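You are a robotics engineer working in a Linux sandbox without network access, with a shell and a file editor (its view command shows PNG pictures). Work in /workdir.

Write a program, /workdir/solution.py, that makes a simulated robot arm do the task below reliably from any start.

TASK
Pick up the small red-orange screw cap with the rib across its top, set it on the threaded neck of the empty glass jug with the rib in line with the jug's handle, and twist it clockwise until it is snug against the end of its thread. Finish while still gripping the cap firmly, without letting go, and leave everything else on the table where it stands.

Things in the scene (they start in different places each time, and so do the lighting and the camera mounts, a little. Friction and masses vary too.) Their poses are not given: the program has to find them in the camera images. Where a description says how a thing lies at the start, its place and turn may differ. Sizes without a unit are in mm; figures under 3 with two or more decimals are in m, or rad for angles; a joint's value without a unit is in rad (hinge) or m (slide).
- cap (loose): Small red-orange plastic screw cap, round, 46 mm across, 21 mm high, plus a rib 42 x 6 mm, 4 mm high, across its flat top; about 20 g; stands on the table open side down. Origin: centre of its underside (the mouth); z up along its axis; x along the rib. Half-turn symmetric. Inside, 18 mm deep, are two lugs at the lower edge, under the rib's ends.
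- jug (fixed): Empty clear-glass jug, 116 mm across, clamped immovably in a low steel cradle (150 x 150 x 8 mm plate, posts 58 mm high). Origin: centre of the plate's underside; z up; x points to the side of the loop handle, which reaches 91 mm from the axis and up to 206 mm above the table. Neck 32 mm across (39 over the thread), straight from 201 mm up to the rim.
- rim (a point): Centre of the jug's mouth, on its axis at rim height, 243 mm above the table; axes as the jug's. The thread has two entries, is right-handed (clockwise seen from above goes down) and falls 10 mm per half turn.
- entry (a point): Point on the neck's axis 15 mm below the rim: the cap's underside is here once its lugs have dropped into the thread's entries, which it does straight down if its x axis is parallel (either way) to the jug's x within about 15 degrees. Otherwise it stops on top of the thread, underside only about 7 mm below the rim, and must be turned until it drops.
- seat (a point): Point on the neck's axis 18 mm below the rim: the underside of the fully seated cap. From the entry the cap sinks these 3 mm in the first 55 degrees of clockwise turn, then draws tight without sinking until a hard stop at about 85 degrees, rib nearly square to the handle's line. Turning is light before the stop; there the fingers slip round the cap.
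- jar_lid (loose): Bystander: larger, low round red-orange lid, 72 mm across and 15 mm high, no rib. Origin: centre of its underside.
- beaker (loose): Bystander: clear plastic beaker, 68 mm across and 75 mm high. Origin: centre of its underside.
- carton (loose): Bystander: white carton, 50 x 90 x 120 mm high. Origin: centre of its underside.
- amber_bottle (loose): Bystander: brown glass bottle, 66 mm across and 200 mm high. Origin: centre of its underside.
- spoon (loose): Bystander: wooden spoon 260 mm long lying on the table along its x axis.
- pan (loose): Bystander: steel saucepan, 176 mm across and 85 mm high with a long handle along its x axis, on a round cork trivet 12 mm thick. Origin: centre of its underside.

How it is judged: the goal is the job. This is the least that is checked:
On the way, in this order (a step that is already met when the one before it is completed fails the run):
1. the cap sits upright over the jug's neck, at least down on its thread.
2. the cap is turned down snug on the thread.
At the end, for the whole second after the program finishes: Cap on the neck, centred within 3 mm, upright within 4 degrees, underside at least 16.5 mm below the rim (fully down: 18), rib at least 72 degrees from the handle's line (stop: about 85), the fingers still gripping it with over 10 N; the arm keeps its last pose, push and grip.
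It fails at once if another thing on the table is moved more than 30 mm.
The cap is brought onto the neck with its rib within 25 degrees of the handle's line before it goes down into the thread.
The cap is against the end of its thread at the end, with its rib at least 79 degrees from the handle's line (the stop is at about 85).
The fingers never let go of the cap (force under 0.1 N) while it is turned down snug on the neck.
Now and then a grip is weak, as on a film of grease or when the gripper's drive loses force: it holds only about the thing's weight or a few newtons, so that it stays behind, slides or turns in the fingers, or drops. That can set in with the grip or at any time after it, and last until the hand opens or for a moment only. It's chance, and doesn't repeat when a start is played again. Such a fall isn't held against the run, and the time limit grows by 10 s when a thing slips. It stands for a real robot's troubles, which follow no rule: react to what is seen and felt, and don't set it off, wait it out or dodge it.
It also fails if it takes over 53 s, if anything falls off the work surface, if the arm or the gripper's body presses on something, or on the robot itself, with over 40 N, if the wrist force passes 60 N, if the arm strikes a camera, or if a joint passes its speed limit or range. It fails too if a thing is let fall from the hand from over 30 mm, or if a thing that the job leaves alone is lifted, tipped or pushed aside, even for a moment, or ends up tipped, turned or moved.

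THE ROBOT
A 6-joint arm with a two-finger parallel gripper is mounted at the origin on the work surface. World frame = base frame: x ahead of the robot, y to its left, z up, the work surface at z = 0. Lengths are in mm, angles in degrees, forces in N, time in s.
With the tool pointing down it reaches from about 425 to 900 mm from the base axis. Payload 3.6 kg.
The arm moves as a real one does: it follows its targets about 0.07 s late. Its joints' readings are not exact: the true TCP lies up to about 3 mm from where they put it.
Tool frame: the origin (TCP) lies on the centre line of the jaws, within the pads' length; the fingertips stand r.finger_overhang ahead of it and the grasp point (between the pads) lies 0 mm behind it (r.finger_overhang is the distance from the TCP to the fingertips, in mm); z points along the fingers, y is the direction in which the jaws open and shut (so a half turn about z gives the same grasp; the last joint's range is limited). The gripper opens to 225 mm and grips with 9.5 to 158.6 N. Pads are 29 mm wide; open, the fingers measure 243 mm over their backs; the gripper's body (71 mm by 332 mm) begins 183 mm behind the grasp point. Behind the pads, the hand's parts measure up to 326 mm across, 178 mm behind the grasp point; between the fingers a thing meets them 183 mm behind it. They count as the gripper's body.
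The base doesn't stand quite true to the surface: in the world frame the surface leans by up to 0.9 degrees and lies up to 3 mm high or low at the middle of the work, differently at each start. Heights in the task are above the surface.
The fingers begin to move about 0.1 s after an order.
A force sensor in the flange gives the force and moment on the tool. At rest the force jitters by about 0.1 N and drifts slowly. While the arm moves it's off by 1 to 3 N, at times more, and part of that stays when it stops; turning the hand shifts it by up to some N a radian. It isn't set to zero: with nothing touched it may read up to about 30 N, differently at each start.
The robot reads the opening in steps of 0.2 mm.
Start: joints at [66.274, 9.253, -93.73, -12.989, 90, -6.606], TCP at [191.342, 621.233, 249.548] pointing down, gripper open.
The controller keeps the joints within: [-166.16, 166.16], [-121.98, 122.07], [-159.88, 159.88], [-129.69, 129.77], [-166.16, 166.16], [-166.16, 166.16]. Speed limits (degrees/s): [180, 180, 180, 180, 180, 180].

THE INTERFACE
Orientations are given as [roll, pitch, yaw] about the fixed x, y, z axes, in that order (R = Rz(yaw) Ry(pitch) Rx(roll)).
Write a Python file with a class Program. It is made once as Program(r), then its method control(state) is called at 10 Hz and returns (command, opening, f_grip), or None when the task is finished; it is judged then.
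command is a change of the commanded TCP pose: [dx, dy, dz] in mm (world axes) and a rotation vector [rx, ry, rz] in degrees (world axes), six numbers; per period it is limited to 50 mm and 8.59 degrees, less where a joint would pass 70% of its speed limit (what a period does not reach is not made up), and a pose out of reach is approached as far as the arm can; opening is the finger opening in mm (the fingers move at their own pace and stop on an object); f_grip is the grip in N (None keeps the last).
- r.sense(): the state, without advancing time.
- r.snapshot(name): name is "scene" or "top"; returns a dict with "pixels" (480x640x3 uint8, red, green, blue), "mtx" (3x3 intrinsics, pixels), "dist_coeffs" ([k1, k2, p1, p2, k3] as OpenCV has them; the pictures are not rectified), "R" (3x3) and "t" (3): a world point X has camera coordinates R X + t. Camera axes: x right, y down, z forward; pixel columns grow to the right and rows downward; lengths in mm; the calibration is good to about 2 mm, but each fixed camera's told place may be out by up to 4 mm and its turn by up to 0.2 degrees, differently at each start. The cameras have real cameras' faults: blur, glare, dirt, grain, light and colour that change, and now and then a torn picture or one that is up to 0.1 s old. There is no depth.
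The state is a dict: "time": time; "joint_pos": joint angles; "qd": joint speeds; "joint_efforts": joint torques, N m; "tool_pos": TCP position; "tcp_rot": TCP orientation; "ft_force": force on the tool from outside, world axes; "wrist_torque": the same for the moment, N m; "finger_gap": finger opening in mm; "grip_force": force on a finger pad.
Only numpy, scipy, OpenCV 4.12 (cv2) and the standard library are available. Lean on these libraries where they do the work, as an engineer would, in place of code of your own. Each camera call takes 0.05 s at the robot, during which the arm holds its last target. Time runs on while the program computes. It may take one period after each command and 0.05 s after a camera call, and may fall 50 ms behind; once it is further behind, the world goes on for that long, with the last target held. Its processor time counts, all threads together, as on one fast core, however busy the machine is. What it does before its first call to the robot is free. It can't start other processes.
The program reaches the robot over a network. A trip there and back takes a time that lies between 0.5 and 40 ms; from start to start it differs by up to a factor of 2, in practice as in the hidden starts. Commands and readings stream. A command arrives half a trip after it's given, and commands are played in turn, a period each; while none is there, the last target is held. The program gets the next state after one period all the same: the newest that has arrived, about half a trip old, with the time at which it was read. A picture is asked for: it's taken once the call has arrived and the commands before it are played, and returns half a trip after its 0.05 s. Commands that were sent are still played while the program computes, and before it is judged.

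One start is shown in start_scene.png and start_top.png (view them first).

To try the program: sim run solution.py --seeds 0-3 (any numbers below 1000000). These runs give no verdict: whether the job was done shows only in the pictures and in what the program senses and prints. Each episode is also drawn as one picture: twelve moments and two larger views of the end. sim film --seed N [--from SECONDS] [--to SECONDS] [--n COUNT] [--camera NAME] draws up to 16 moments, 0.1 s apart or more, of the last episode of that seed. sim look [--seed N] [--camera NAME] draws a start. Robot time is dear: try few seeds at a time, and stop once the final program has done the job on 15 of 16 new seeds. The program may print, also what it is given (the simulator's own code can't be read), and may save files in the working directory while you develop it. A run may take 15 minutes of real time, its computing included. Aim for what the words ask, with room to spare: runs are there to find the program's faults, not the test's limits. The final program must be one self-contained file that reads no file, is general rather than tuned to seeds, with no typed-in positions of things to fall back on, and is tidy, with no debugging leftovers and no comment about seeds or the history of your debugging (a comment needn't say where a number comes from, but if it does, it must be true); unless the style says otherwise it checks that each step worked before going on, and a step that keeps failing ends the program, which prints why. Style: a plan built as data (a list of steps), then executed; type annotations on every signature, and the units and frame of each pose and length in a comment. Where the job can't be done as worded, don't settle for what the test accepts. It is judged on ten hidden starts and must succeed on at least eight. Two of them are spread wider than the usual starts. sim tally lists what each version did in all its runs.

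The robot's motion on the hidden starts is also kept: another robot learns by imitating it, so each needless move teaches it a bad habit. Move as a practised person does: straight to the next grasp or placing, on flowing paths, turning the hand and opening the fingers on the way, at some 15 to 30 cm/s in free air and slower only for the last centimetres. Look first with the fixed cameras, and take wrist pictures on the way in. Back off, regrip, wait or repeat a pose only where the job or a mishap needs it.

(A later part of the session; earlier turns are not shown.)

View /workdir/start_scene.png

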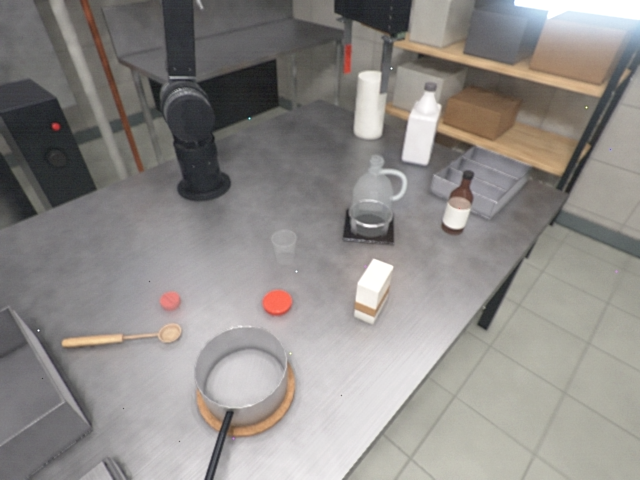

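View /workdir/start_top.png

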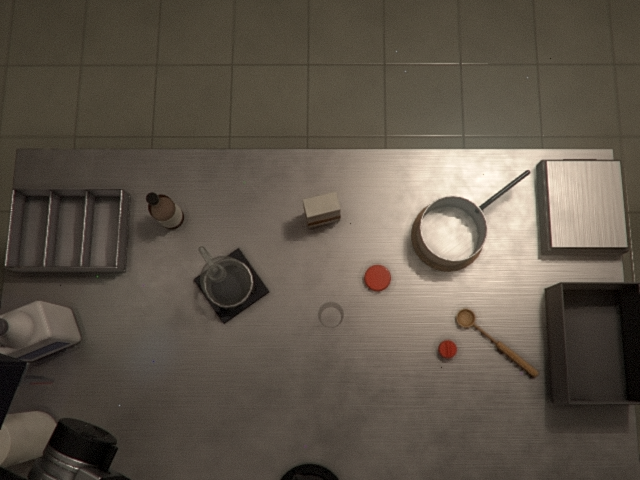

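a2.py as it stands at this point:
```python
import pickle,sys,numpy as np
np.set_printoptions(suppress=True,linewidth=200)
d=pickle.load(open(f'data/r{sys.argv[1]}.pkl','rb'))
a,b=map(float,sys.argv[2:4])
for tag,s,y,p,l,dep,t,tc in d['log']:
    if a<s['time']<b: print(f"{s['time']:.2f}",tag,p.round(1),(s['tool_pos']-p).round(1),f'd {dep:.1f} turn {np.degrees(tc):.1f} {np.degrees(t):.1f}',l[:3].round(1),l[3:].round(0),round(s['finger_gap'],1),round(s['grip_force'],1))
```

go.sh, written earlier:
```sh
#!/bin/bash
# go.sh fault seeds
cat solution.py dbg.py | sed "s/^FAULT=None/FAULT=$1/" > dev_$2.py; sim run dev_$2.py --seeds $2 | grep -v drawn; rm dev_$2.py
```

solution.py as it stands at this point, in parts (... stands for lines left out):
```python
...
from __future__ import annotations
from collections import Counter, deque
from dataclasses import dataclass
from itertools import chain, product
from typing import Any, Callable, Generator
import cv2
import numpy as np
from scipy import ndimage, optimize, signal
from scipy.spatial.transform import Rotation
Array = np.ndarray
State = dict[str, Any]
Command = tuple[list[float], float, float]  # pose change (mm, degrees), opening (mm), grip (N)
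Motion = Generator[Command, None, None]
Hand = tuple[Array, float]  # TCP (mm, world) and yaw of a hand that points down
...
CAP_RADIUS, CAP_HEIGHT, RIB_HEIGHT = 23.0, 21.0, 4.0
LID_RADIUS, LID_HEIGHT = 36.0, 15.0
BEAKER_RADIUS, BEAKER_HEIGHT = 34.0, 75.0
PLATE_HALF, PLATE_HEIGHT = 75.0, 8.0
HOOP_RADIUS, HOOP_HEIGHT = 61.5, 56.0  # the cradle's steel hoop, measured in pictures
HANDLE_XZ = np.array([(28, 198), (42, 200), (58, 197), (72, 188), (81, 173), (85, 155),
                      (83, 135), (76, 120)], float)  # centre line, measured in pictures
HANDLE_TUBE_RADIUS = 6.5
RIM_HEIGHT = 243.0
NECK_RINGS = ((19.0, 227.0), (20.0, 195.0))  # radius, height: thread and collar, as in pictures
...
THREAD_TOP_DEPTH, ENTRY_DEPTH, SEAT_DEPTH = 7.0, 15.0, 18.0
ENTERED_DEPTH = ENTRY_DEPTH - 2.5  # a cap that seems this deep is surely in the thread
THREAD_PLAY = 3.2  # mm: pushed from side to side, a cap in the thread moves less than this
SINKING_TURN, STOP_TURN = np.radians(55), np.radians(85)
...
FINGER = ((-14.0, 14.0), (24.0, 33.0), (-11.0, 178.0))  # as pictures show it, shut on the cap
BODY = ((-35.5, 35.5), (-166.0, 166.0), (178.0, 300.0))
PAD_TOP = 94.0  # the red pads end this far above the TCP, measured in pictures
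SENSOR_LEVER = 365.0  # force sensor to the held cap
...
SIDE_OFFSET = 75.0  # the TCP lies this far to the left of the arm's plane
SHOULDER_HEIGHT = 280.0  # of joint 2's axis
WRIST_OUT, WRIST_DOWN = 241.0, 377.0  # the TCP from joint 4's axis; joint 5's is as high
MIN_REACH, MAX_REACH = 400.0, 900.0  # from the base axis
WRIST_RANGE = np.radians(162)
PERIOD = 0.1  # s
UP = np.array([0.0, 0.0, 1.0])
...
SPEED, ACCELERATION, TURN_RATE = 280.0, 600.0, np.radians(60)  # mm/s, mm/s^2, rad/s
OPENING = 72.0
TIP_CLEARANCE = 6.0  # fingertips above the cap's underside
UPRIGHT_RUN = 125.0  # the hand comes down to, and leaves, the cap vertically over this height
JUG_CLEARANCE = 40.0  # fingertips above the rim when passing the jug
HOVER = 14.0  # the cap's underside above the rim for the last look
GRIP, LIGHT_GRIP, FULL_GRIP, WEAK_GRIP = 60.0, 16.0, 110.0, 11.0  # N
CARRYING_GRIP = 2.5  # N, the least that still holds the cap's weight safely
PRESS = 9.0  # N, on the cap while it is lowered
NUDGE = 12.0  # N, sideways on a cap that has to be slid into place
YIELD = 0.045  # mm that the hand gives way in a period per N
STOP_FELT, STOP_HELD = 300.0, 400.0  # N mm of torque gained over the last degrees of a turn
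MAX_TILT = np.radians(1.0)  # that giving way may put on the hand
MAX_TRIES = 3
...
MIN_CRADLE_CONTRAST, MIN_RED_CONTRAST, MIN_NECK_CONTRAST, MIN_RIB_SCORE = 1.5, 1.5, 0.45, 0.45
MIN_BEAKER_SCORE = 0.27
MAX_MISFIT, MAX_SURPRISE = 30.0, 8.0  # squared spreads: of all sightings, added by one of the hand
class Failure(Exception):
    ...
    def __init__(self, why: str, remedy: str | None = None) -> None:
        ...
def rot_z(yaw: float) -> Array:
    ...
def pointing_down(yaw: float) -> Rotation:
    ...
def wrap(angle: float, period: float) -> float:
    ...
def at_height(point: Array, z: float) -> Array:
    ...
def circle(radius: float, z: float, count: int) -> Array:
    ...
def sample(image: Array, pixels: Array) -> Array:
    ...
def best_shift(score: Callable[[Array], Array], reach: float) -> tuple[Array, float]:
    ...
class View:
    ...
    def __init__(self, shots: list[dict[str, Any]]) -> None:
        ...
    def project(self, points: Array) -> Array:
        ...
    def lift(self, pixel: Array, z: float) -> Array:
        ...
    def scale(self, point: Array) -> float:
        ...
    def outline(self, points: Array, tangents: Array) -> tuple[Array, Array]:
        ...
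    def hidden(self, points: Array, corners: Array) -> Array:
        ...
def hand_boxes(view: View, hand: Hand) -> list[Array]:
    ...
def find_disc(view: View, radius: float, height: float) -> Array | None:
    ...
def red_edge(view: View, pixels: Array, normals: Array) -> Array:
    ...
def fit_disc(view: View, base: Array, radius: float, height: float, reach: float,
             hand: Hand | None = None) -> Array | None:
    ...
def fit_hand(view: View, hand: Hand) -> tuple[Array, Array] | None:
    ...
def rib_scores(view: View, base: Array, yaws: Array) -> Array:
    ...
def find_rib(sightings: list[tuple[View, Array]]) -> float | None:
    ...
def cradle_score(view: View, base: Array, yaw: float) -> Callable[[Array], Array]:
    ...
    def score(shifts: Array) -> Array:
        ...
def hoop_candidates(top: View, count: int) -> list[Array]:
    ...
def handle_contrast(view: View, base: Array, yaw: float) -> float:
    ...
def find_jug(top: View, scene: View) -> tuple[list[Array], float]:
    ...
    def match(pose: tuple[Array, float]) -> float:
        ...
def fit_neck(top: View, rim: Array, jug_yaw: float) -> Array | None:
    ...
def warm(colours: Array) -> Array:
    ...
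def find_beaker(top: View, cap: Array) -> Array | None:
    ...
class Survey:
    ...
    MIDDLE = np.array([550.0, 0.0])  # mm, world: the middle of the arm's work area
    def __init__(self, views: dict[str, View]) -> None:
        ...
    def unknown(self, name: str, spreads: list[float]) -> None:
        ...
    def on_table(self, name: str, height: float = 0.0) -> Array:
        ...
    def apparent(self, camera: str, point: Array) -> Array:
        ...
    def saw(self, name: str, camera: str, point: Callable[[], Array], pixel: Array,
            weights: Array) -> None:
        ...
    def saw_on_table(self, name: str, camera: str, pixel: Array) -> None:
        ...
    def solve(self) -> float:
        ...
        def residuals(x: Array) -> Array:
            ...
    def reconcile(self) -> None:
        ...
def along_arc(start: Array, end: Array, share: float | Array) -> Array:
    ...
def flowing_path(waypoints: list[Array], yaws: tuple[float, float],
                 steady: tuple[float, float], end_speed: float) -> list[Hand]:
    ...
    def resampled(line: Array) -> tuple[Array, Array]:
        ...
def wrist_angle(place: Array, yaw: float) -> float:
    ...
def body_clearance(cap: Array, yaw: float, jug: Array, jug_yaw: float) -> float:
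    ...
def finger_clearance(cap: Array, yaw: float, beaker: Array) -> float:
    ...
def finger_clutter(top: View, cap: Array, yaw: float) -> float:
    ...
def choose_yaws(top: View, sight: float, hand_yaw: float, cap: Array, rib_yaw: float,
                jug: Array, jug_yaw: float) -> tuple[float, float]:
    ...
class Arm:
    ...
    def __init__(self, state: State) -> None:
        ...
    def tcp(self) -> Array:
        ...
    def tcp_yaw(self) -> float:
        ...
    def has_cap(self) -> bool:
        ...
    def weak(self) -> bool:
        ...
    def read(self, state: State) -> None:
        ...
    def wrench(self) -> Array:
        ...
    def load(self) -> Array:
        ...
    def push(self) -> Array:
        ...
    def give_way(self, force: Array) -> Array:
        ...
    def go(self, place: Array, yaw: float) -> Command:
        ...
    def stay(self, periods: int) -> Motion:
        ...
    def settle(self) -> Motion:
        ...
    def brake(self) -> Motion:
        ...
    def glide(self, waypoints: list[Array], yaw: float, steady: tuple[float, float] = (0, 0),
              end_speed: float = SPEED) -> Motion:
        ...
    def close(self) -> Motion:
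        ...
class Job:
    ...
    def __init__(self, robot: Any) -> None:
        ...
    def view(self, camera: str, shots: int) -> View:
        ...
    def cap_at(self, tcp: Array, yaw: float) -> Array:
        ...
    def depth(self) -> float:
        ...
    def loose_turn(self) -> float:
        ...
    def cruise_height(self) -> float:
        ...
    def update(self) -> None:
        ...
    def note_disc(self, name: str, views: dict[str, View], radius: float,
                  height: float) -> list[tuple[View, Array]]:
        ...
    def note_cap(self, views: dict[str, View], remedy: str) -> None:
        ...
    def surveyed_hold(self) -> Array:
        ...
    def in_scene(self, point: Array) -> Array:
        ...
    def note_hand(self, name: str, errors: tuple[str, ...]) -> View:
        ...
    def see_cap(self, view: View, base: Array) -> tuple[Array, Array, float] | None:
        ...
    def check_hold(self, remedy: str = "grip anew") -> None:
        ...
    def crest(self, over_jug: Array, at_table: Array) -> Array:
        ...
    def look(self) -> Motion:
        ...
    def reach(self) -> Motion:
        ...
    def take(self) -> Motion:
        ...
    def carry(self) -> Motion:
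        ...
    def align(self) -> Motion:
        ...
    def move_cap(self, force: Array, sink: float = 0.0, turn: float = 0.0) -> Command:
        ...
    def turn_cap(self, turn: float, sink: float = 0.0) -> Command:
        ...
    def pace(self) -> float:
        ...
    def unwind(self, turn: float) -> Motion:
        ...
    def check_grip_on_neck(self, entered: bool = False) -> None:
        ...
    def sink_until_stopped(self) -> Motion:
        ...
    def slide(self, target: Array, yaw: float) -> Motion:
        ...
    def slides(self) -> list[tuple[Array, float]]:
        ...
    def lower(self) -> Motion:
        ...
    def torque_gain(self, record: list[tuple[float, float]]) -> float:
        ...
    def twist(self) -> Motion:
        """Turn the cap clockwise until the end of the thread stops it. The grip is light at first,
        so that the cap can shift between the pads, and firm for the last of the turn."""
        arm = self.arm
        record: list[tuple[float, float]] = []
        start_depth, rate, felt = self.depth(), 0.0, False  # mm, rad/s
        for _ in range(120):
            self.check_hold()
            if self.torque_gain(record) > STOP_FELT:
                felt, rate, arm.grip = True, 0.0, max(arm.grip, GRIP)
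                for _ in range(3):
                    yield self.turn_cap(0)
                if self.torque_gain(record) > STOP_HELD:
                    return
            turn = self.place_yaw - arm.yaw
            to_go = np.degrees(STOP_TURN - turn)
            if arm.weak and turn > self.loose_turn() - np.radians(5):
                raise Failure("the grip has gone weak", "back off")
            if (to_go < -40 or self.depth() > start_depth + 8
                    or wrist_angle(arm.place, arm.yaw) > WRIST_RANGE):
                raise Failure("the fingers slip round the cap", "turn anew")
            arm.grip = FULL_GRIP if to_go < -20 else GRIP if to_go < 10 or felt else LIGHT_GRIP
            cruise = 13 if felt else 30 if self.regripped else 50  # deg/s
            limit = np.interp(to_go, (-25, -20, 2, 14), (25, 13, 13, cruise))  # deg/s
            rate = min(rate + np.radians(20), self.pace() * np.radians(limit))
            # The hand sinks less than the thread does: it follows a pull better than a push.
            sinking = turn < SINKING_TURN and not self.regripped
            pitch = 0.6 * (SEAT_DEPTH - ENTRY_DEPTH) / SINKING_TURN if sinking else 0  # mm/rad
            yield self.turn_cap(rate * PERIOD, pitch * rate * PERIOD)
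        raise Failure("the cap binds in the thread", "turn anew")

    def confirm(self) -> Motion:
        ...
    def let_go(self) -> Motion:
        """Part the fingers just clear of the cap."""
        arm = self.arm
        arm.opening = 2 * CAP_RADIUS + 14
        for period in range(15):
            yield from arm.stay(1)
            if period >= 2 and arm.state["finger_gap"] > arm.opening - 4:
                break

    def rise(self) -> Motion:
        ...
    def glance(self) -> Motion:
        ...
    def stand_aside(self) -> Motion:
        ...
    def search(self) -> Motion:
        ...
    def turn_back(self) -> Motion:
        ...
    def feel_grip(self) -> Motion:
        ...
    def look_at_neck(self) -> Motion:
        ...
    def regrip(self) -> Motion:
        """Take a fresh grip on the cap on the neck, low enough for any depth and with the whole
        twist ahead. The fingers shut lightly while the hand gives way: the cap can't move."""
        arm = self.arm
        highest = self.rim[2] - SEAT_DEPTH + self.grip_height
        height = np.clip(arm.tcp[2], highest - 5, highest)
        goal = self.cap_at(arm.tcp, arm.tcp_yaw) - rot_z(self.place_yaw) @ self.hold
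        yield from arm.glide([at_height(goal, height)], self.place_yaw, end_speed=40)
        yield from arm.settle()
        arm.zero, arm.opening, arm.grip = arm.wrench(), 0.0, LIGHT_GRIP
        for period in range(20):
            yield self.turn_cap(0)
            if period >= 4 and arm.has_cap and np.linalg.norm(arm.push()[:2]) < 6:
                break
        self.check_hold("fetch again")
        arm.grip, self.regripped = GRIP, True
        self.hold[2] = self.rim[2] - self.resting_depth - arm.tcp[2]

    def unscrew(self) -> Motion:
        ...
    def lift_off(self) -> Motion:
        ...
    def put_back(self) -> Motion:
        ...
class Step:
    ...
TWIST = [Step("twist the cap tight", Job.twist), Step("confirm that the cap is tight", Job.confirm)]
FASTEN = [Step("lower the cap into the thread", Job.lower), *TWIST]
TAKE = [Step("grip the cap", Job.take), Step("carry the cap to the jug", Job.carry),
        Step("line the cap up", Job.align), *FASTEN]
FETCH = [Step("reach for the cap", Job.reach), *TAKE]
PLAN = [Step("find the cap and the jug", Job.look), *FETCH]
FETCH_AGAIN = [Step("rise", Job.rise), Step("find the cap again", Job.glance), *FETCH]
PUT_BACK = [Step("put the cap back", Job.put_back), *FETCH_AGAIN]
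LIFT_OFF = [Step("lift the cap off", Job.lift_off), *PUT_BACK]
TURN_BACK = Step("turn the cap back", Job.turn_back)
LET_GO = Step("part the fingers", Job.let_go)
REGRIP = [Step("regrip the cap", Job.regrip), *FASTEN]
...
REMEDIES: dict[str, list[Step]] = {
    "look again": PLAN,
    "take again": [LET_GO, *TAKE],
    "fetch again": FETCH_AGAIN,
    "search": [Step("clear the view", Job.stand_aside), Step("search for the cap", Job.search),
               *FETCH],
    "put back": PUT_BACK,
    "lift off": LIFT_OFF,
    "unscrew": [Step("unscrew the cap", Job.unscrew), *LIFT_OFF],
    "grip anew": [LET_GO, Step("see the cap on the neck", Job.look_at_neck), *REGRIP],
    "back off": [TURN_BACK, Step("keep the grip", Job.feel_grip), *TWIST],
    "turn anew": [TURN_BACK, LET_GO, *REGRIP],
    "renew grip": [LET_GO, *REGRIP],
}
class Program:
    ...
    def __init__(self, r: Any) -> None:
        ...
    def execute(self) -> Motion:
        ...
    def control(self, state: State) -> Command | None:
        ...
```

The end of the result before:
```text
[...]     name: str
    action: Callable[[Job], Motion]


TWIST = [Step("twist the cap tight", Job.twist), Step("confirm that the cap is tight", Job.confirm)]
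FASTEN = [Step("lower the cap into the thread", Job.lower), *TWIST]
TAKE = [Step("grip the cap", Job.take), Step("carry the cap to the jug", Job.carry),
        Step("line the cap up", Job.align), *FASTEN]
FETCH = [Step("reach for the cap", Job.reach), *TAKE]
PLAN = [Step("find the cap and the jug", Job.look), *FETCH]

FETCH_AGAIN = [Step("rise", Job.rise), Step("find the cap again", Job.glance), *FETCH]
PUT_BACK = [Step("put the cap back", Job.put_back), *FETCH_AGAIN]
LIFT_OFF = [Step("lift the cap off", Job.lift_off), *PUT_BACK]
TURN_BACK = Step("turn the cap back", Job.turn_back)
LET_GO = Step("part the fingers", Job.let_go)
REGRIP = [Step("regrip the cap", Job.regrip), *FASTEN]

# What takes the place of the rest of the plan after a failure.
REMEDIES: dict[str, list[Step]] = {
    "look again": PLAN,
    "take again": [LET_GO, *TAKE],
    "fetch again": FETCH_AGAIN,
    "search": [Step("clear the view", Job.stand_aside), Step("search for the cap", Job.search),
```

```bash
cd /workdir && cat > e1.py <<'EOF'
exec(open('ed.py').read())
rep('''        for period in range(20):
            yield self.turn_cap(0)
            if period >= 4 and arm.has_cap and np''','''        for period in range(15):
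            yield self.turn_cap(0)
            if period >= 4 and not arm.weak and np''')
EOF
python3 e1.py; python3 - <<'EOF'
import ast,re
s=open('/workdir/solution.py').read(); t=ast.parse(s)
names=[n.id for n in ast.walk(t) if isinstance(n,ast.Name) and isinstance(n.ctx,ast.Store) and n.id.isupper()]+[n.name for n in ast.walk(t) if isinstance(n,(ast.FunctionDef,ast.ClassDef))]+[a.asname or a.name for n in ast.walk(t) if isinstance(n,(ast.Import,ast.ImportFrom)) for a in n.names]
print([n for n in set(names) if len(re.findall(r'\b'+n+r'\b',s))<2])
print([n.name for n in ast.walk(t) if isinstance(n,ast.FunctionDef) and (n.returns is None or any(a.annotation is None and a.arg!='self' for a in n.args.args))])
print([i for i,l in enumerate(s.split('\n')) if len(l)>100])
EOF
sim run solution.py --seeds 100-103
```

```text
['Program', 'annotations', 'control']
[]
[]
seed 100: ran (17.51 s, 0.35 s of it while the program computed)
  peaks (forces smoothed over 0.04 s; joint_speed as a share of its limit): {'wrist_N': 33.29, 'joint_speed': 0.28}
  printed:
    The cap is tight on the jug.
seed 101: ran (16.26 s, 0.36 s of it while the program computed)
  peaks (forces smoothed over 0.04 s; joint_speed as a share of its limit): {'wrist_N': 39.01, 'joint_speed': 0.28}
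  printed:
    The cap is tight on the jug.
seed 102: ran (18.62 s, 0.27 s of it while the program computed)
  peaks (forces smoothed over 0.04 s; joint_speed as a share of its limit): {'wrist_N': 34.61, 'joint_speed': 0.32}
  printed:
    The cap is tight on the jug.
seed 103: ran (15.5 s, 0.34 s of it while the program computed)
  peaks (forces smoothed over 0.04 s; joint_speed as a share of its limit): {'wrist_N': 39.09, 'joint_speed': 0.34}
  printed:
    The cap is tight on the jug.
seed 100 drawn, picture: /workdir/pics/film_74_100.png
seed 101 drawn, picture: /workdir/pics/film_74_101.png
seed 102 drawn, picture: /workdir/pics/film_74_102.png
seed 103 drawn, picture: /workdir/pics/film_74_103.png
4 run
```

View /workdir/pics/film_74_101.png

```bash
cd /workdir && ./go.sh None 101-101; ./go.sh None 103-103
```

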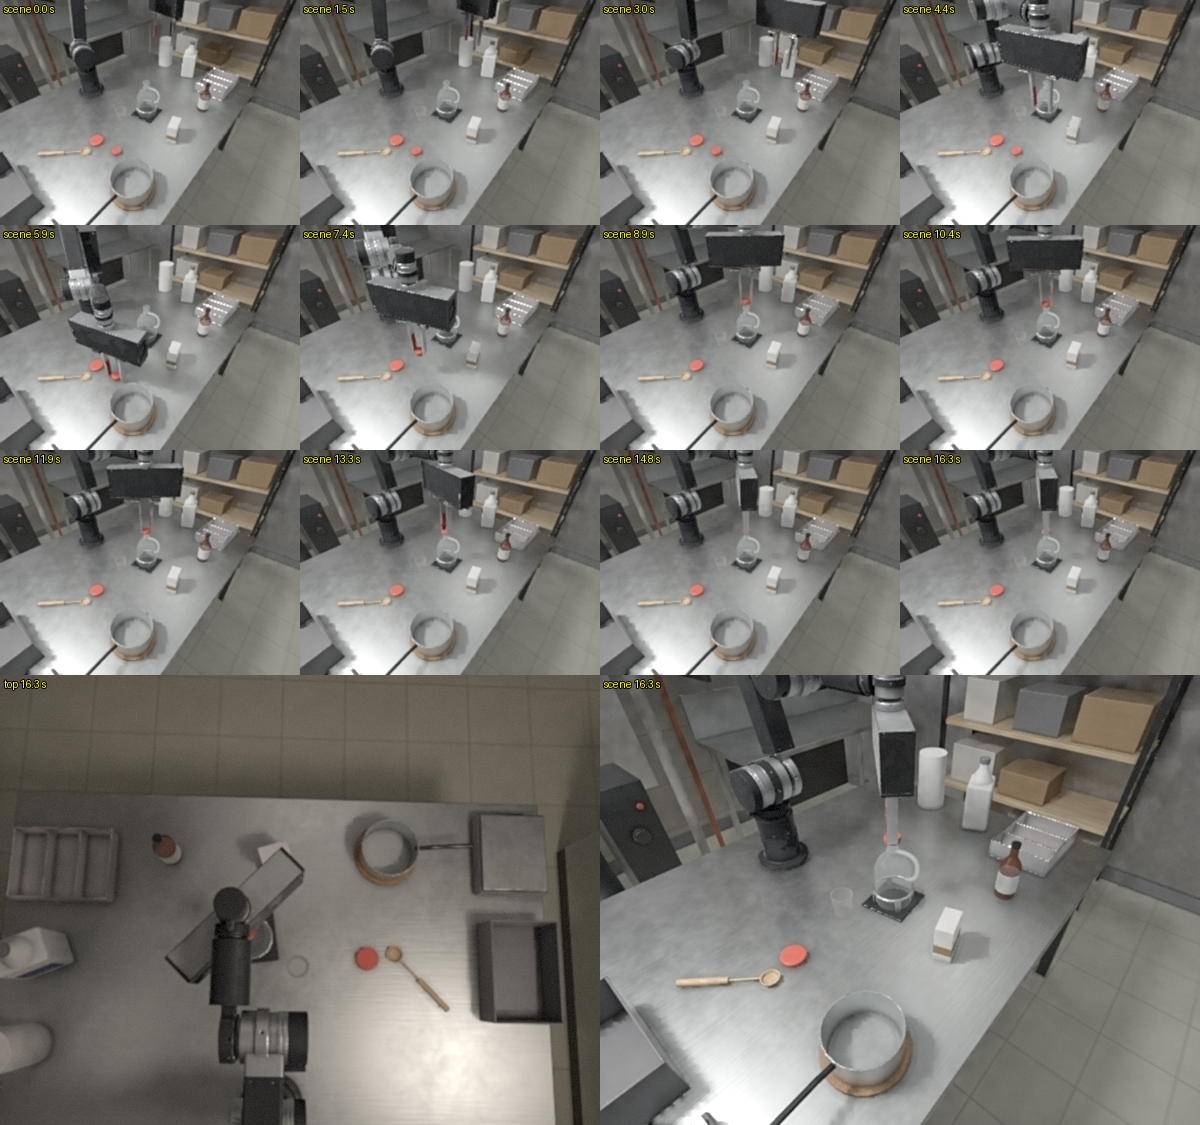

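```text
seed 101: ran (20.23 s, 0.38 s of it while the program computed)
  peaks (forces smoothed over 0.04 s; joint_speed as a share of its limit): {'wrist_N': 29.16, 'joint_speed': 0.28}
  printed:
      rise -1.1
      11.9 twist: cap-rim [  0.9   0.3 -15.4] turn -0.0 load [ -2.   0.   9. 211. 771.   4.] grip 60 tilt [-0. -0.]
    The cap is tight on the jug.
      14.8 end: cap-rim [ -1.7   0.3 -19.3] turn 87.0 load [   17.    -1.   -13. -1107. -4822.  -779.] grip 60 tilt [-0.   0.2]
      file 17803_83238 yaws [  9. 105. 134.] hold [  0.9   0.  -17.9] {'reach': 0.0, 'take': 5.9, 'carry': 6.3, 'align': 9.0, 'lower': 9.5, 'twist': 11.9, 'end': 14.8}
      after 1 s [   16.     0.   -13.  -539. -4198.  -810.] 59.99001354910433
      FINAL RIB 85.0 85.0
1 run
seed 103: ran (19.87 s, 0.32 s of it while the program computed)
  peaks (forces smoothed over 0.04 s; joint_speed as a share of its limit): {'wrist_N': 36.83, 'joint_speed': 0.34}
  printed:
      rise 0.8
      11.6 twist: cap-rim [  2.5   0.7 -16.2] turn -0.0 load [ -2.   1.   9. 263. 796. -24.] grip 60 tilt [ 0.  -0.4]
    The cap is tight on the jug.
      14.4 end: cap-rim [ -2.3  -0.5 -19.8] turn 80.7 load [  -7.   -1.    6. -661. 2126.  950.] grip 60 tilt [0.2 0.1]
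      file 18953_30580 yaws [ 34. 120. 149.] hold [ -0.4   0.  -18. ] {'reach': 0.0, 'take': 5.0, 'carry': 5.4, 'align': 8.1, 'lower': 8.6, 'twist': 11.6, 'end': 14.4}
      after 1 s [  -6.   -2.    7. -709. 1963.  915.] 59.99925887212157
      FINAL RIB 84.5 92.0
1 run
```

```bash
cd /workdir && python3 a2.py 17803_83238 11.7 15 | cut -c1-150;  python3 a2.py 18953_30580 11.4 14.6 | cut -c1-150
```

```text
11.74 lower [482.4  74.7 242.3] [0.3 0.3 1.6] d 15.4 turn 0.0 -0.0 [-1.7 -0.5  4.5] [131. 377.  34.] 44.5 60.0
11.84 lower [482.4  74.7 242.2] [0.8 0.3 1.7] d 15.4 turn 0.0 -0.0 [-2.4  0.3  8.3] [165. 657.   7.] 44.5 60.0
11.94 twist [482.4  74.7 242.3] [0.9 0.4 1.6] d 15.4 turn 2.0 -0.0 [-2.4  0.3  9.4] [211. 771.   4.] 44.5 60.0
12.04 twist [482.4  74.6 242.1] [0.6 0.4 1.2] d 16.0 turn 6.0 0.3 [-0.1 -0.3  2.4] [-27. -85.  47.] 44.9 16.0
12.14 twist [482.3  74.6 242. ] [0.5 0.4 1.2] d 16.2 turn 11.0 2.3 [-0.5 -0.2  3.7] [-11.   9. -14.] 44.9 16.0
12.24 twist [482.2  74.6 241.8] [0.4 0.5 1.1] d 16.4 turn 16.0 6.2 [-0.7 -0.8  4.1] [   0.  164. -160.] 44.9 16.0
12.34 twist [482.2  74.5 241.6] [0.5 0.5 1. ] d 16.6 turn 21.0 11.0 [0.7 0.6 3.3] [   3.   72. -322.] 44.9 16.0
12.44 twist [482.1  74.5 241.5] [0.4 0.5 1. ] d 16.9 turn 26.0 16.0 [-0.2  1.1  2.7] [  -4.   97. -436.] 44.9 16.0
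12.54 twist [482.   74.5 241.3] [0.4 0.6 0.9] d 17.1 turn 31.0 21.0 [0.5 0.3 2. ] [ -48.  126. -612.] 44.9 16.0
12.64 twist [481.9  74.5 241.2] [0.4 0.6 0.8] d 17.4 turn 36.0 26.0 [0.2 1.2 3.1] [ -14.  153. -708.] 44.9 16.0
12.74 twist [481.9  74.5 241. ] [0.4 0.6 0.7] d 17.6 turn 41.0 31.0 [0.6 1.8 3.2] [ -41.  187. -847.] 44.9 16.0
12.84 twist [481.8  74.5 240.8] [0.4 0.6 0.6] d 17.9 turn 46.0 36.0 [0.6 2.  3. ] [  -8.  202. -944.] 44.9 16.0
12.94 twist [481.7  74.5 240.7] [0.3 0.6 0.4] d 18.2 turn 51.0 41.0 [0.2 0.2 1.3] [ -438.   405. -1033.] 44.9 16.0
13.04 twist [481.6  74.4 240.5] [0.2 0.6 0.3] d 18.5 turn 56.0 46.0 [0.5 0.5 2.9] [ -631.   588. -1148.] 44.9 16.0
13.14 twist [481.4  74.3 240.4] [0.4 0.6 0.2] d 18.7 turn 61.0 51.0 [-1.5 -1.5  5. ] [-1236.  1418. -1226.] 44.9 16.0
13.24 twist [481.3  74.2 240.6] [ 0.5  0.8 -0.1] d 18.8 turn 65.7 56.0 [-6.7 -4.1 12.2] [-2016.  3260. -1232.] 44.9 16.0
13.34 twist [481.   74.  240.9] [ 0.6  1.  -0.4] d 18.9 turn 68.5 60.9 [-13.  -4.  17.] [-2103.  5703. -1292.] 45.2 16.0
13.44 twist [480.7  73.9 241.1] [ 0.8  1.1 -0.8] d 19.0 turn 71.3 65.4 [-14.3  -0.1  16.8] [ -833.  6136. -1329.] 45.2 16.0
13.54 twist [480.4  73.9 241.5] [ 1.   1.1 -1.4] d 19.2 turn 72.8 68.5 [-17.9  -1.2  20.6] [ -989.  7434. -1327.] 45.2 16.0
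13.64 twist [480.1  73.9 241.8] [ 1.2  1.2 -1.8] d 19.3 turn 74.1 71.1 [-18.    0.5  19.8] [ -412.  7632. -1355.] 45.2 16.0
13.74 twist [479.8  73.9 242.1] [ 1.5  1.2 -2.2] d 19.4 turn 75.7 72.7 [-17.8   3.1  18.3] [  529.  7367. -1337.] 45.2 16.0
13.84 twist [479.4  73.9 242.3] [ 1.7  1.1 -2.5] d 19.5 turn 76.7 74.2 [-18.6   2.5  19.4] [  273.  7904. -1340.] 45.2 16.0
13.94 twist [479.   74.  242.2] [ 2.   1.1 -2.3] d 19.4 turn 79.3 75.6 [-12.8   4.3  10.8] [  703.  5862. -1414.] 44.5 60.0
14.04 twist [478.6  74.  242. ] [ 2.2  1.1 -2. ] d 19.3 turn 81.7 76.9 [-8.4  3.7  5.8] [  600.  4256. -1358.] 44.5 60.0
14.14 twist [478.2  74.1 241.7] [ 2.5  1.  -1.8] d 19.3 turn 83.4 79.3 [-8.3  3.9  6. ] [  859.  4407. -1394.] 44.5 60.0
14.24 twist [477.9  74.2 241.6] [ 2.8  0.9 -1.6] d 19.3 turn 84.7 81.6 [-8.4  5.2  7.5] [ 1143.  4268. -1409.] 44.5 60.0
14.34 twist [477.7  74.3 241.6] [ 2.8  0.8 -1.6] d 19.4 turn 86.0 83.3 [-7.2  4.3 10.2] [  955.  4117. -1281.] 44.5 60.0
14.44 twist [477.5  74.4 241.7] [ 2.8  0.7 -1.8] d 19.4 turn 87.1 84.7 [-8.7  3.8 12.8] [  944.  4573. -1201.] 44.5 60.0
14.54 twist [477.2  74.5 241.6] [ 2.7  0.6 -1.8] d 19.4 turn 87.1 85.9 [-7.3  4.6  9.8] [1105. 4072. -911.] 44.5 60.0
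14.64 twist [477.   74.6 241.5] [ 2.8  0.5 -1.6] d 19.4 turn 87.1 86.8 [-2.9  5.2  5.1] [1225. 2514. -654.] 44.5 60.0
14.74 twist [477.   74.7 241.5] [ 2.8  0.4 -1.6] d 19.4 turn 87.1 87.0 [1.4 4.9 2.5] [1187.  949. -732.] 44.5 60.0
14.84 end [477.   74.7 241.5] [ 2.5  0.3 -1.5] d 19.3 turn 87.1 87.0 [ 17.   -1.1 -13. ] [-1107. -4822.  -779.] 44.5 60.0
11.45 lower [513.1 236.7 242.4] [0.2 0.8 1.4] d 16.2 turn 0.0 -0.0 [-1.5  2.   7.8] [464. 549. -22.] 44.5 60.0
11.55 twist [513.1 236.7 242.5] [0.3 0.7 1.2] d 16.2 turn 2.0 -0.0 [-2.3  1.3  9.3] [263. 796. -24.] 44.5 60.0
11.65 twist [513.1 236.9 242.4] [0.2 0.5 1.1] d 16.5 turn 6.0 0.3 [0.4 5.4 3.5] [1924. -110.   15.] 45.2 16.0
11.75 twist [513.2 237.1 242.2] [0.1 0.3 1.1] d 16.6 turn 11.0 2.5 [0.1 4.1 3.7] [1404.  -62.   19.] 45.2 16.0
11.85 twist [513.2 237.1 242.1] [-0.1  0.2  1. ] d 16.9 turn 16.0 6.5 [-0.1  0.7  3.1] [323. -13.   3.] 45.2 16.0
11.95 twist [513.2 237.1 241.9] [-0.2  0.1  0.9] d 17.1 turn 21.0 11.4 [0.6 0.  1.5] [ -51. -108.   -2.] 45.2 16.0
12.05 twist [513.2 237.1 241.7] [-0.4  0.1  0.8] d 17.4 turn 26.0 16.4 [ 0.3 -0.6  1.5] [ -62. -118.  -19.] 45.2 16.0
12.15 twist [513.2 237.1 241.6] [-0.3  0.1  0.6] d 17.8 turn 31.0 21.4 [-1.6 -0.6  3.7] [-200.  507.   17.] 45.2 16.0
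12.25 twist [513.2 237.2 241.3] [-0.4  0.   0.5] d 18.1 turn 36.0 26.4 [-3.5 -1.   5.3] [-338. 1160.   36.] 45.2 16.0
12.35 twist [513.1 237.1 241.1] [-0.5 -0.   0.4] d 18.4 turn 41.0 31.4 [-6.6 -2.2  7.5] [-900. 2194.   58.] 45.2 16.0
12.45 twist [513.  237.1 241. ] [-0.6 -0.1  0.2] d 18.7 turn 46.0 36.4 [-8.1 -2.4  9.3] [-1166.  3028.    70.] 45.2 16.0
12.55 twist [512.8 237.1 240.8] [-0.7 -0.1  0.1] d 19.0 turn 51.0 41.4 [-9.3 -2.3  8.6] [-923. 3180.   43.] 45.2 16.0
12.65 twist [512.6 236.9 240.9] [-0.7 -0.1 -0.2] d 19.2 turn 54.2 46.4 [-15.   -6.6  15.4] [-2493.  5195.   167.] 45.2 16.0
12.75 twist [512.3 236.8 241. ] [-0.6 -0.1 -0.7] d 19.6 turn 56.0 51.0 [-20.9  -8.2  17.4] [-2960.  7412.   174.] 45.2 16.0
12.85 twist [511.9 236.7 241.3] [-0.4  0.  -1.2] d 19.8 turn 56.6 54.2 [-24.6  -7.7  20.8] [-2764.  8748.   190.] 45.2 16.0
12.95 twist [511.4 236.7 241.6] [-0.1  0.  -1.6] d 19.9 turn 56.9 55.9 [-26.3  -5.8  21.6] [-2033.  9357.   150.] 45.2 16.0
13.05 twist [510.9 236.7 241.9] [ 0.4  0.  -1.9] d 19.9 turn 57.0 56.5 [-27.1  -3.7  21.2] [-1533.  9741.   134.] 45.2 16.0
13.15 twist [510.4 236.8 242.2] [ 0.9 -0.  -2.2] d 19.9 turn 57.0 56.8 [-28.1  -4.5  21.6] [-1729.  9944.   194.] 45.2 16.0
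13.25 twist [509.9 236.8 242.5] [ 1.4 -0.1 -2.5] d 19.9 turn 57.0 56.9 [-28.   -5.   21.5] [-1865. 10065.   191.] 45.2 16.0
13.35 twist [509.4 236.8 242.7] [ 2.  -0.1 -2.8] d 19.9 turn 57.0 57.0 [-28.3  -5.   21.6] [-1839. 10053.   200.] 45.2 16.0
13.45 twist [509.  236.9 243.2] [ 2.2 -0.2 -3.3] d 20.0 turn 57.8 57.0 [-22.6  -3.2  22.7] [-1122.  8033.   135.] 45.2 16.0
13.55 twist [508.8 237.  243.2] [ 2.2 -0.4 -3.2] d 19.9 turn 60.7 57.1 [-13.1  -1.3  10.3] [-535. 4524.  110.] 45.2 16.0
13.65 twist [508.6 237.  243. ] [ 2.3 -0.5 -3. ] d 19.8 turn 65.5 58.2 [-8.3 -1.8  5.1] [-595. 2977.  116.] 44.9 16.0
13.75 twist [508.4 237.  242.9] [ 2.3 -0.5 -2.9] d 19.9 turn 70.5 61.2 [-9.3 -2.1  7.2] [-509. 3345.  118.] 44.9 16.0
13.85 twist [508.1 237.  243. ] [ 2.3 -0.6 -2.9] d 19.9 turn 75.1 65.9 [-13.   -1.7  10.8] [-576. 4576.  147.] 44.9 16.0
13.95 twist [507.8 237.1 242.9] [ 2.3 -0.5 -2.9] d 19.9 turn 78.4 70.8 [-14.6  -1.3  10.6] [-619. 4891.  193.] 45.2 16.0
14.05 twist [507.5 237.1 242.9] [ 2.3 -0.5 -2.9] d 19.9 turn 80.9 75.1 [-14.2  -1.5  10.6] [-632. 4729.  162.] 44.5 60.0
14.15 twist [507.2 237.  243.1] [ 2.3 -0.6 -3.1] d 19.9 turn 80.9 78.4 [-19.6  -6.3  16.1] [-2099.  7013.   545.] 44.5 60.0
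14.25 twist [506.9 237.  243. ] [ 2.3 -0.6 -3. ] d 19.9 turn 80.9 80.4 [-15.7  -3.9  11. ] [-1403.  5302.  1173.] 44.5 60.0
14.35 twist [506.6 237.  242.9] [ 2.5 -0.6 -2.8] d 19.8 turn 80.9 80.7 [-9.4 -1.5  6.4] [-818. 3124. 1000.] 44.5 60.0
14.45 end [506.6 237.  242.9] [ 2.4 -0.6 -2.8] d 19.8 turn 80.9 80.7 [-6.5 -1.4  5.9] [-661. 2126.  950.] 44.5 60.0
```

```bash
cd /workdir && python3 - <<'EOF'
import pickle,glob,os,numpy as np
np.set_printoptions(suppress=True,linewidth=200)
for f in sorted(glob.glob('data/r*.pkl'),key=os.path.getmtime)[14:]:
    d=pickle.load(open(f,'rb')); L=d['log']; tags=[l[0] for l in L]
    if 'twist' not in tags or 'regrip' in tags[:tags.index('twist')]: continue
    i=tags.index('twist'); k=i
    while tags[k]=='twist': k+=1
    T=L[i:k]; t=np.degrees([l[6] for l in T]); fz=[l[4][2] for l in T]; P=np.array([[-l[4][4]/365,l[4][3]/365,l[4][2]] for l in T])
    r=T[0][3][:2]/np.linalg.norm(T[0][3][:2]); g=[10,25,40,50,60,70,80]
    print(f[5:-4].ljust(12),'fz',np.interp(g,t,fz).round(),'fr',np.interp(g,t,P[:,:2]@r).round(),'ft',np.interp(g,t,P[:,:2]@[-r[1],r[0]]).round(),'max',np.linalg.norm(P,axis=1).max().round(),'dd',round(T[-1][5]-T[0][5],1),'lag',round(T[0][1]['tool_pos'][2]-T[0][3][2],1))
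EOF
```

```text
r1898_33409  fz [ 1.  0.  0.  2.  8. 12. 19.] fr [ -1.  -3.  -5.  -7. -14. -21. -11.] ft [-1. -2. -1. -1.  1.  3.  2.] max 34.0 dd 3.7 lag 1.3
r1900_37347  fz [ 9.  9.  9.  8. 14. 13.  8.] fr [-5. -4. -4. -3. -7. -4. -3.] ft [-5. -4. -3. -2. -1. -0.  0.] max 20.0 dd 3.3 lag 0.3
r1902_41537  fz [3. 2. 1. 6. 9. 8. 5.] fr [3. 4. 5. 3. 2. 1. 2.] ft [-2. -2. -2. -2. -1. -1. -2.] max 18.0 dd 2.8 lag 0.2
r1903_54863  fz [6. 4. 2. 1. 1. 5. 6.] fr [-0.  0.  0. -0. -1. -4. -4.] ft [0. 0. 0. 1. 2. 5. 5.] max 11.0 dd 3.6 lag 0.2
r3276_72264  fz [ 0.  1.  1.  1.  0. -1. -3.] fr [0. 0. 0. 0. 1. 0. 0.] ft [0. 1. 1. 1. 1. 1. 2.] max 16.0 dd 3.8 lag 1.2
r3873_86904  fz [ 1.  0. -0. -3. -7. -3. -5.] fr [ 0. -0. -1. -1.  0.  1.  1.] ft [1. 1. 1. 2. 1. 1. 1.] max 14.0 dd 3.5 lag -0.2
r4843_97636  fz [ 4. -4. -4. -2. -4. -4. -3.] fr [-0.  5.  4.  2.  2.  1. -0.] ft [ -5. -10.  -8.  -6.  -5.  -4.  -4.] max 14.0 dd 3.8 lag 0.1
r3381_99977  fz [ 6. -1. -0.  0.  0.  0.  0.] fr [ 0. -0. -0. -0. -0. -0. -0.] ft [0. 0. 0. 0. 0. 0. 0.] max 11.0 dd 2.6 lag 0.2
r16442_66678 fz [ 3.  0.  0. -0.  0.  1.  0.] fr [-1.  0.  0.  0. -0. -0.  0.] ft [1. 0. 0. 0. 0. 0. 0.] max 11.0 dd 2.3 lag 1.3
r19584_80615 fz [-0.  0.  4.  2.  3. -1.  2.] fr [ -0.  -2.  -8. -10.   5.   3.  -9.] ft [ -2.  -3. -11.  -3.  -4.  -4.  -2.] max 21.0 dd 4.3 lag -2.6
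r21178_48203 fz [ 6. 14.  5.  0. -1. -0. -7.] fr [ 0. -0.  5. 10. 10.  9. 11.] ft [-1. -2. -3. -4. -4. -3. -3.] max 19.0 dd 3.8 lag 1.3
r25185_88040 fz [23. 20. 15. 15. 12. 13. 11.] fr [-11. -16. -26. -22. -19. -19. -16.] ft [-3. -5. -2.  1.  2.  3.  5.] max 30.0 dd 3.1 lag 1.1
r27027_49861 fz [4. 3. 1. 1. 0. 1. 1.] fr [-0.  0.  0.  0.  0.  0.  0.] ft [-0. -0.  0.  0.  0.  0.  0.] max 10.0 dd 0.7 lag 0.2
r2125_74147  fz [4. 1. 1. 0. 1. 0. 1.] fr [ 0.  1.  0.  0.  0. -0. -1.] ft [ 1.  1.  0.  0. -0.  0.  1.] max 21.0 dd 3.4 lag 1.2
r2124_88312  fz [ 0. -0.  0.  0.  0.  0.  0.] fr [1. 1. 1. 1. 1. 1. 1.] ft [-0. -0. -1. -1. -1. -1. -1.] max 11.0 dd 3.5 lag 2.0
r7136_6120   fz [-0.  1. -1.  0. -1. -2.  4.] fr [  3.   1.   0.  -0.  -2.  -3. -14.] ft [ 2. -0. -2. -3. -4. -3. -2.] max 33.0 dd 3.6 lag 1.5
r8916_83076  fz [0. 1. 0. 0. 0. 0. 0.] fr [1. 1. 3. 3. 3. 3. 3.] ft [0. 1. 1. 1. 1. 1. 1.] max 12.0 dd 3.2 lag 0.6
r10415_34801 fz [ 0. -0. -1. -1. -1. -1. -1.] fr [-0. -0. -0. -0. -0. -0. -0.] ft [0. 0. 0. 0. 0. 0. 0.] max 4.0 dd 2.8 lag 1.7
r11909_19879 fz [ 0.  1.  2.  9. 14. 17.  4.] fr [  0.  -3. -10. -21. -24. -15.  -5.] ft [-2. -4. -3. -1.  5.  6.  2.] max 33.0 dd 5.6 lag 1.4
r17803_83238 fz [ 3.  3.  2.  5. 16. 20.  6.] fr [ -0.  -0.  -1.  -4. -15. -21. -11.] ft [ 0.  0. -1. -2. -3.  1.  4.] max 29.0 dd 4.0 lag 1.6
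r18953_30580 fz [ 2.  5.  9. 17.  6. 11. 12.] fr [  0.  -3.  -9. -21.  -9. -13. -16.] ft [0. 0. 1. 1. 2. 4. 3.] max 35.0 dd 3.6 lag 1.2
```

```bash
cd /workdir && cat > e1.py <<'EOF'
exec(open('ed.py').read())
rep('''        for _ in range(120):
''','''        # The hand is led down less than the thread falls: it follows a pull better than a push,
        # and it still has its lag to make up.
        lag = np.clip(arm.tcp[2] - arm.place[2], 0, 2)  # mm
        pitch = (0.6 * (SEAT_DEPTH - ENTRY_DEPTH) - 0.75 * lag) / SINKING_TURN  # mm/rad
        for _ in range(120):
''')
rep('''            # The hand sinks less''','''        raise Failure("the cap binds''','''            sinking = turn < self.loose_turn()
            yield self.turn_cap(rate * PERIOD, pitch * rate * PERIOD if sinking else 0)
''')
EOF
python3 e1.py; ./go.sh None 101-103
```

```text
seed 101: ran (22.45 s, 0.29 s of it while the program computed)
  peaks (forces smoothed over 0.04 s; joint_speed as a share of its limit): {'wrist_N': 26.88, 'joint_speed': 0.33}
  printed:
      rise -1.3
      11.9 twist: cap-rim [  0.9   0.3 -15.5] turn -0.0 load [ -3.   0.   9. 183. 731.  31.] grip 60 tilt [-0. -0.]
    twist the cap tight: the grip has gone weak; next: back off.
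    keep the grip: the grip is still weak; next: renew grip.
      15.5 twist: cap-rim [ -0.2   0.9 -17. ] turn 0.0 load [ -2.   0.   7. -26. 391.  17.] grip 16 tilt [ 0. -0.]
    The cap is tight on the jug.
      17.1 end: cap-rim [  0.1   0.5 -17.4] turn 35.5 load [  -14.    -4.    19. -2125.  5267.  -109.] grip 60 tilt [-0.1 -0.1]
      file 20165_7594 yaws [  9. 105. 134.] hold [  0.9   0.  -16.5] {'reach': 0.0, 'take': 5.8, 'carry': 6.2, 'align': 9.0, 'lower': 9.5, 'twist': 15.5, 'turn_back': 13.0, 'let_go': 13.2, 'regrip': 13.5, 'end': 17.1}
      after 1 s [  -13.    -3.    19. -1915.  5150.   -98.] 60.01481512284499
      FINAL RIB 85.0 85.0
seed 102: ran (22.21 s, 0.28 s of it while the program computed)
  peaks (forces smoothed over 0.04 s; joint_speed as a share of its limit): {'wrist_N': 30.33, 'joint_speed': 0.32}
  printed:
      rise 0.5
      13.4 twist: cap-rim [  0.6   0.2 -14.5] turn -0.0 load [   -8.    -2.    13. -1105.  2582.   -50.] grip 60 tilt [-0. -0.]
    The cap is tight on the jug.
      16.8 end: cap-rim [ -4.4  -1.7 -17.9] turn 90.6 load [    9.    -0.   -14.  -335. -3251.   593.] grip 60 tilt [-0.3  0.6]
      file 20164_8443 yaws [-18.  80. 146.] hold [ -1.3  -0.  -17.9] {'reach': 0.0, 'take': 6.5, 'carry': 6.9, 'align': 10.5, 'lower': 11.0, 'twist': 13.4, 'end': 16.8}
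      after 1 s [    9.    -0.   -14.  -303. -3284.   573.] 59.95217474293895
      FINAL RIB 85.0 88.0
seed 103: ran (19.6 s, 0.34 s of it while the program computed)
  peaks (forces smoothed over 0.04 s; joint_speed as a share of its limit): {'wrist_N': 35.88, 'joint_speed': 0.34}
  printed:
      rise 0.0
      11.3 twist: cap-rim [  1.8   0.6 -15.5] turn -0.0 load [ -2.   0.   9. -54. 637. -15.] grip 60 tilt [-0.  -0.3]
    The cap is tight on the jug.
      14.2 end: cap-rim [ -1.2   0.4 -19.5] turn 85.9 load [  -5.   -0.    6. -161. 1738.  853.] grip 60 tilt [0.2 0.2]
      file 20166_6096 yaws [ 34. 120. 149.] hold [  1.2   0.  -17.9] {'reach': 0.0, 'take': 5.0, 'carry': 5.4, 'align': 8.1, 'lower': 8.6, 'twist': 11.3, 'end': 14.2}
      after 1 s [  -5.   -0.    7. -139. 1502.  864.] 59.97346574250628
      FINAL RIB 86.0 90.5
3 run
```

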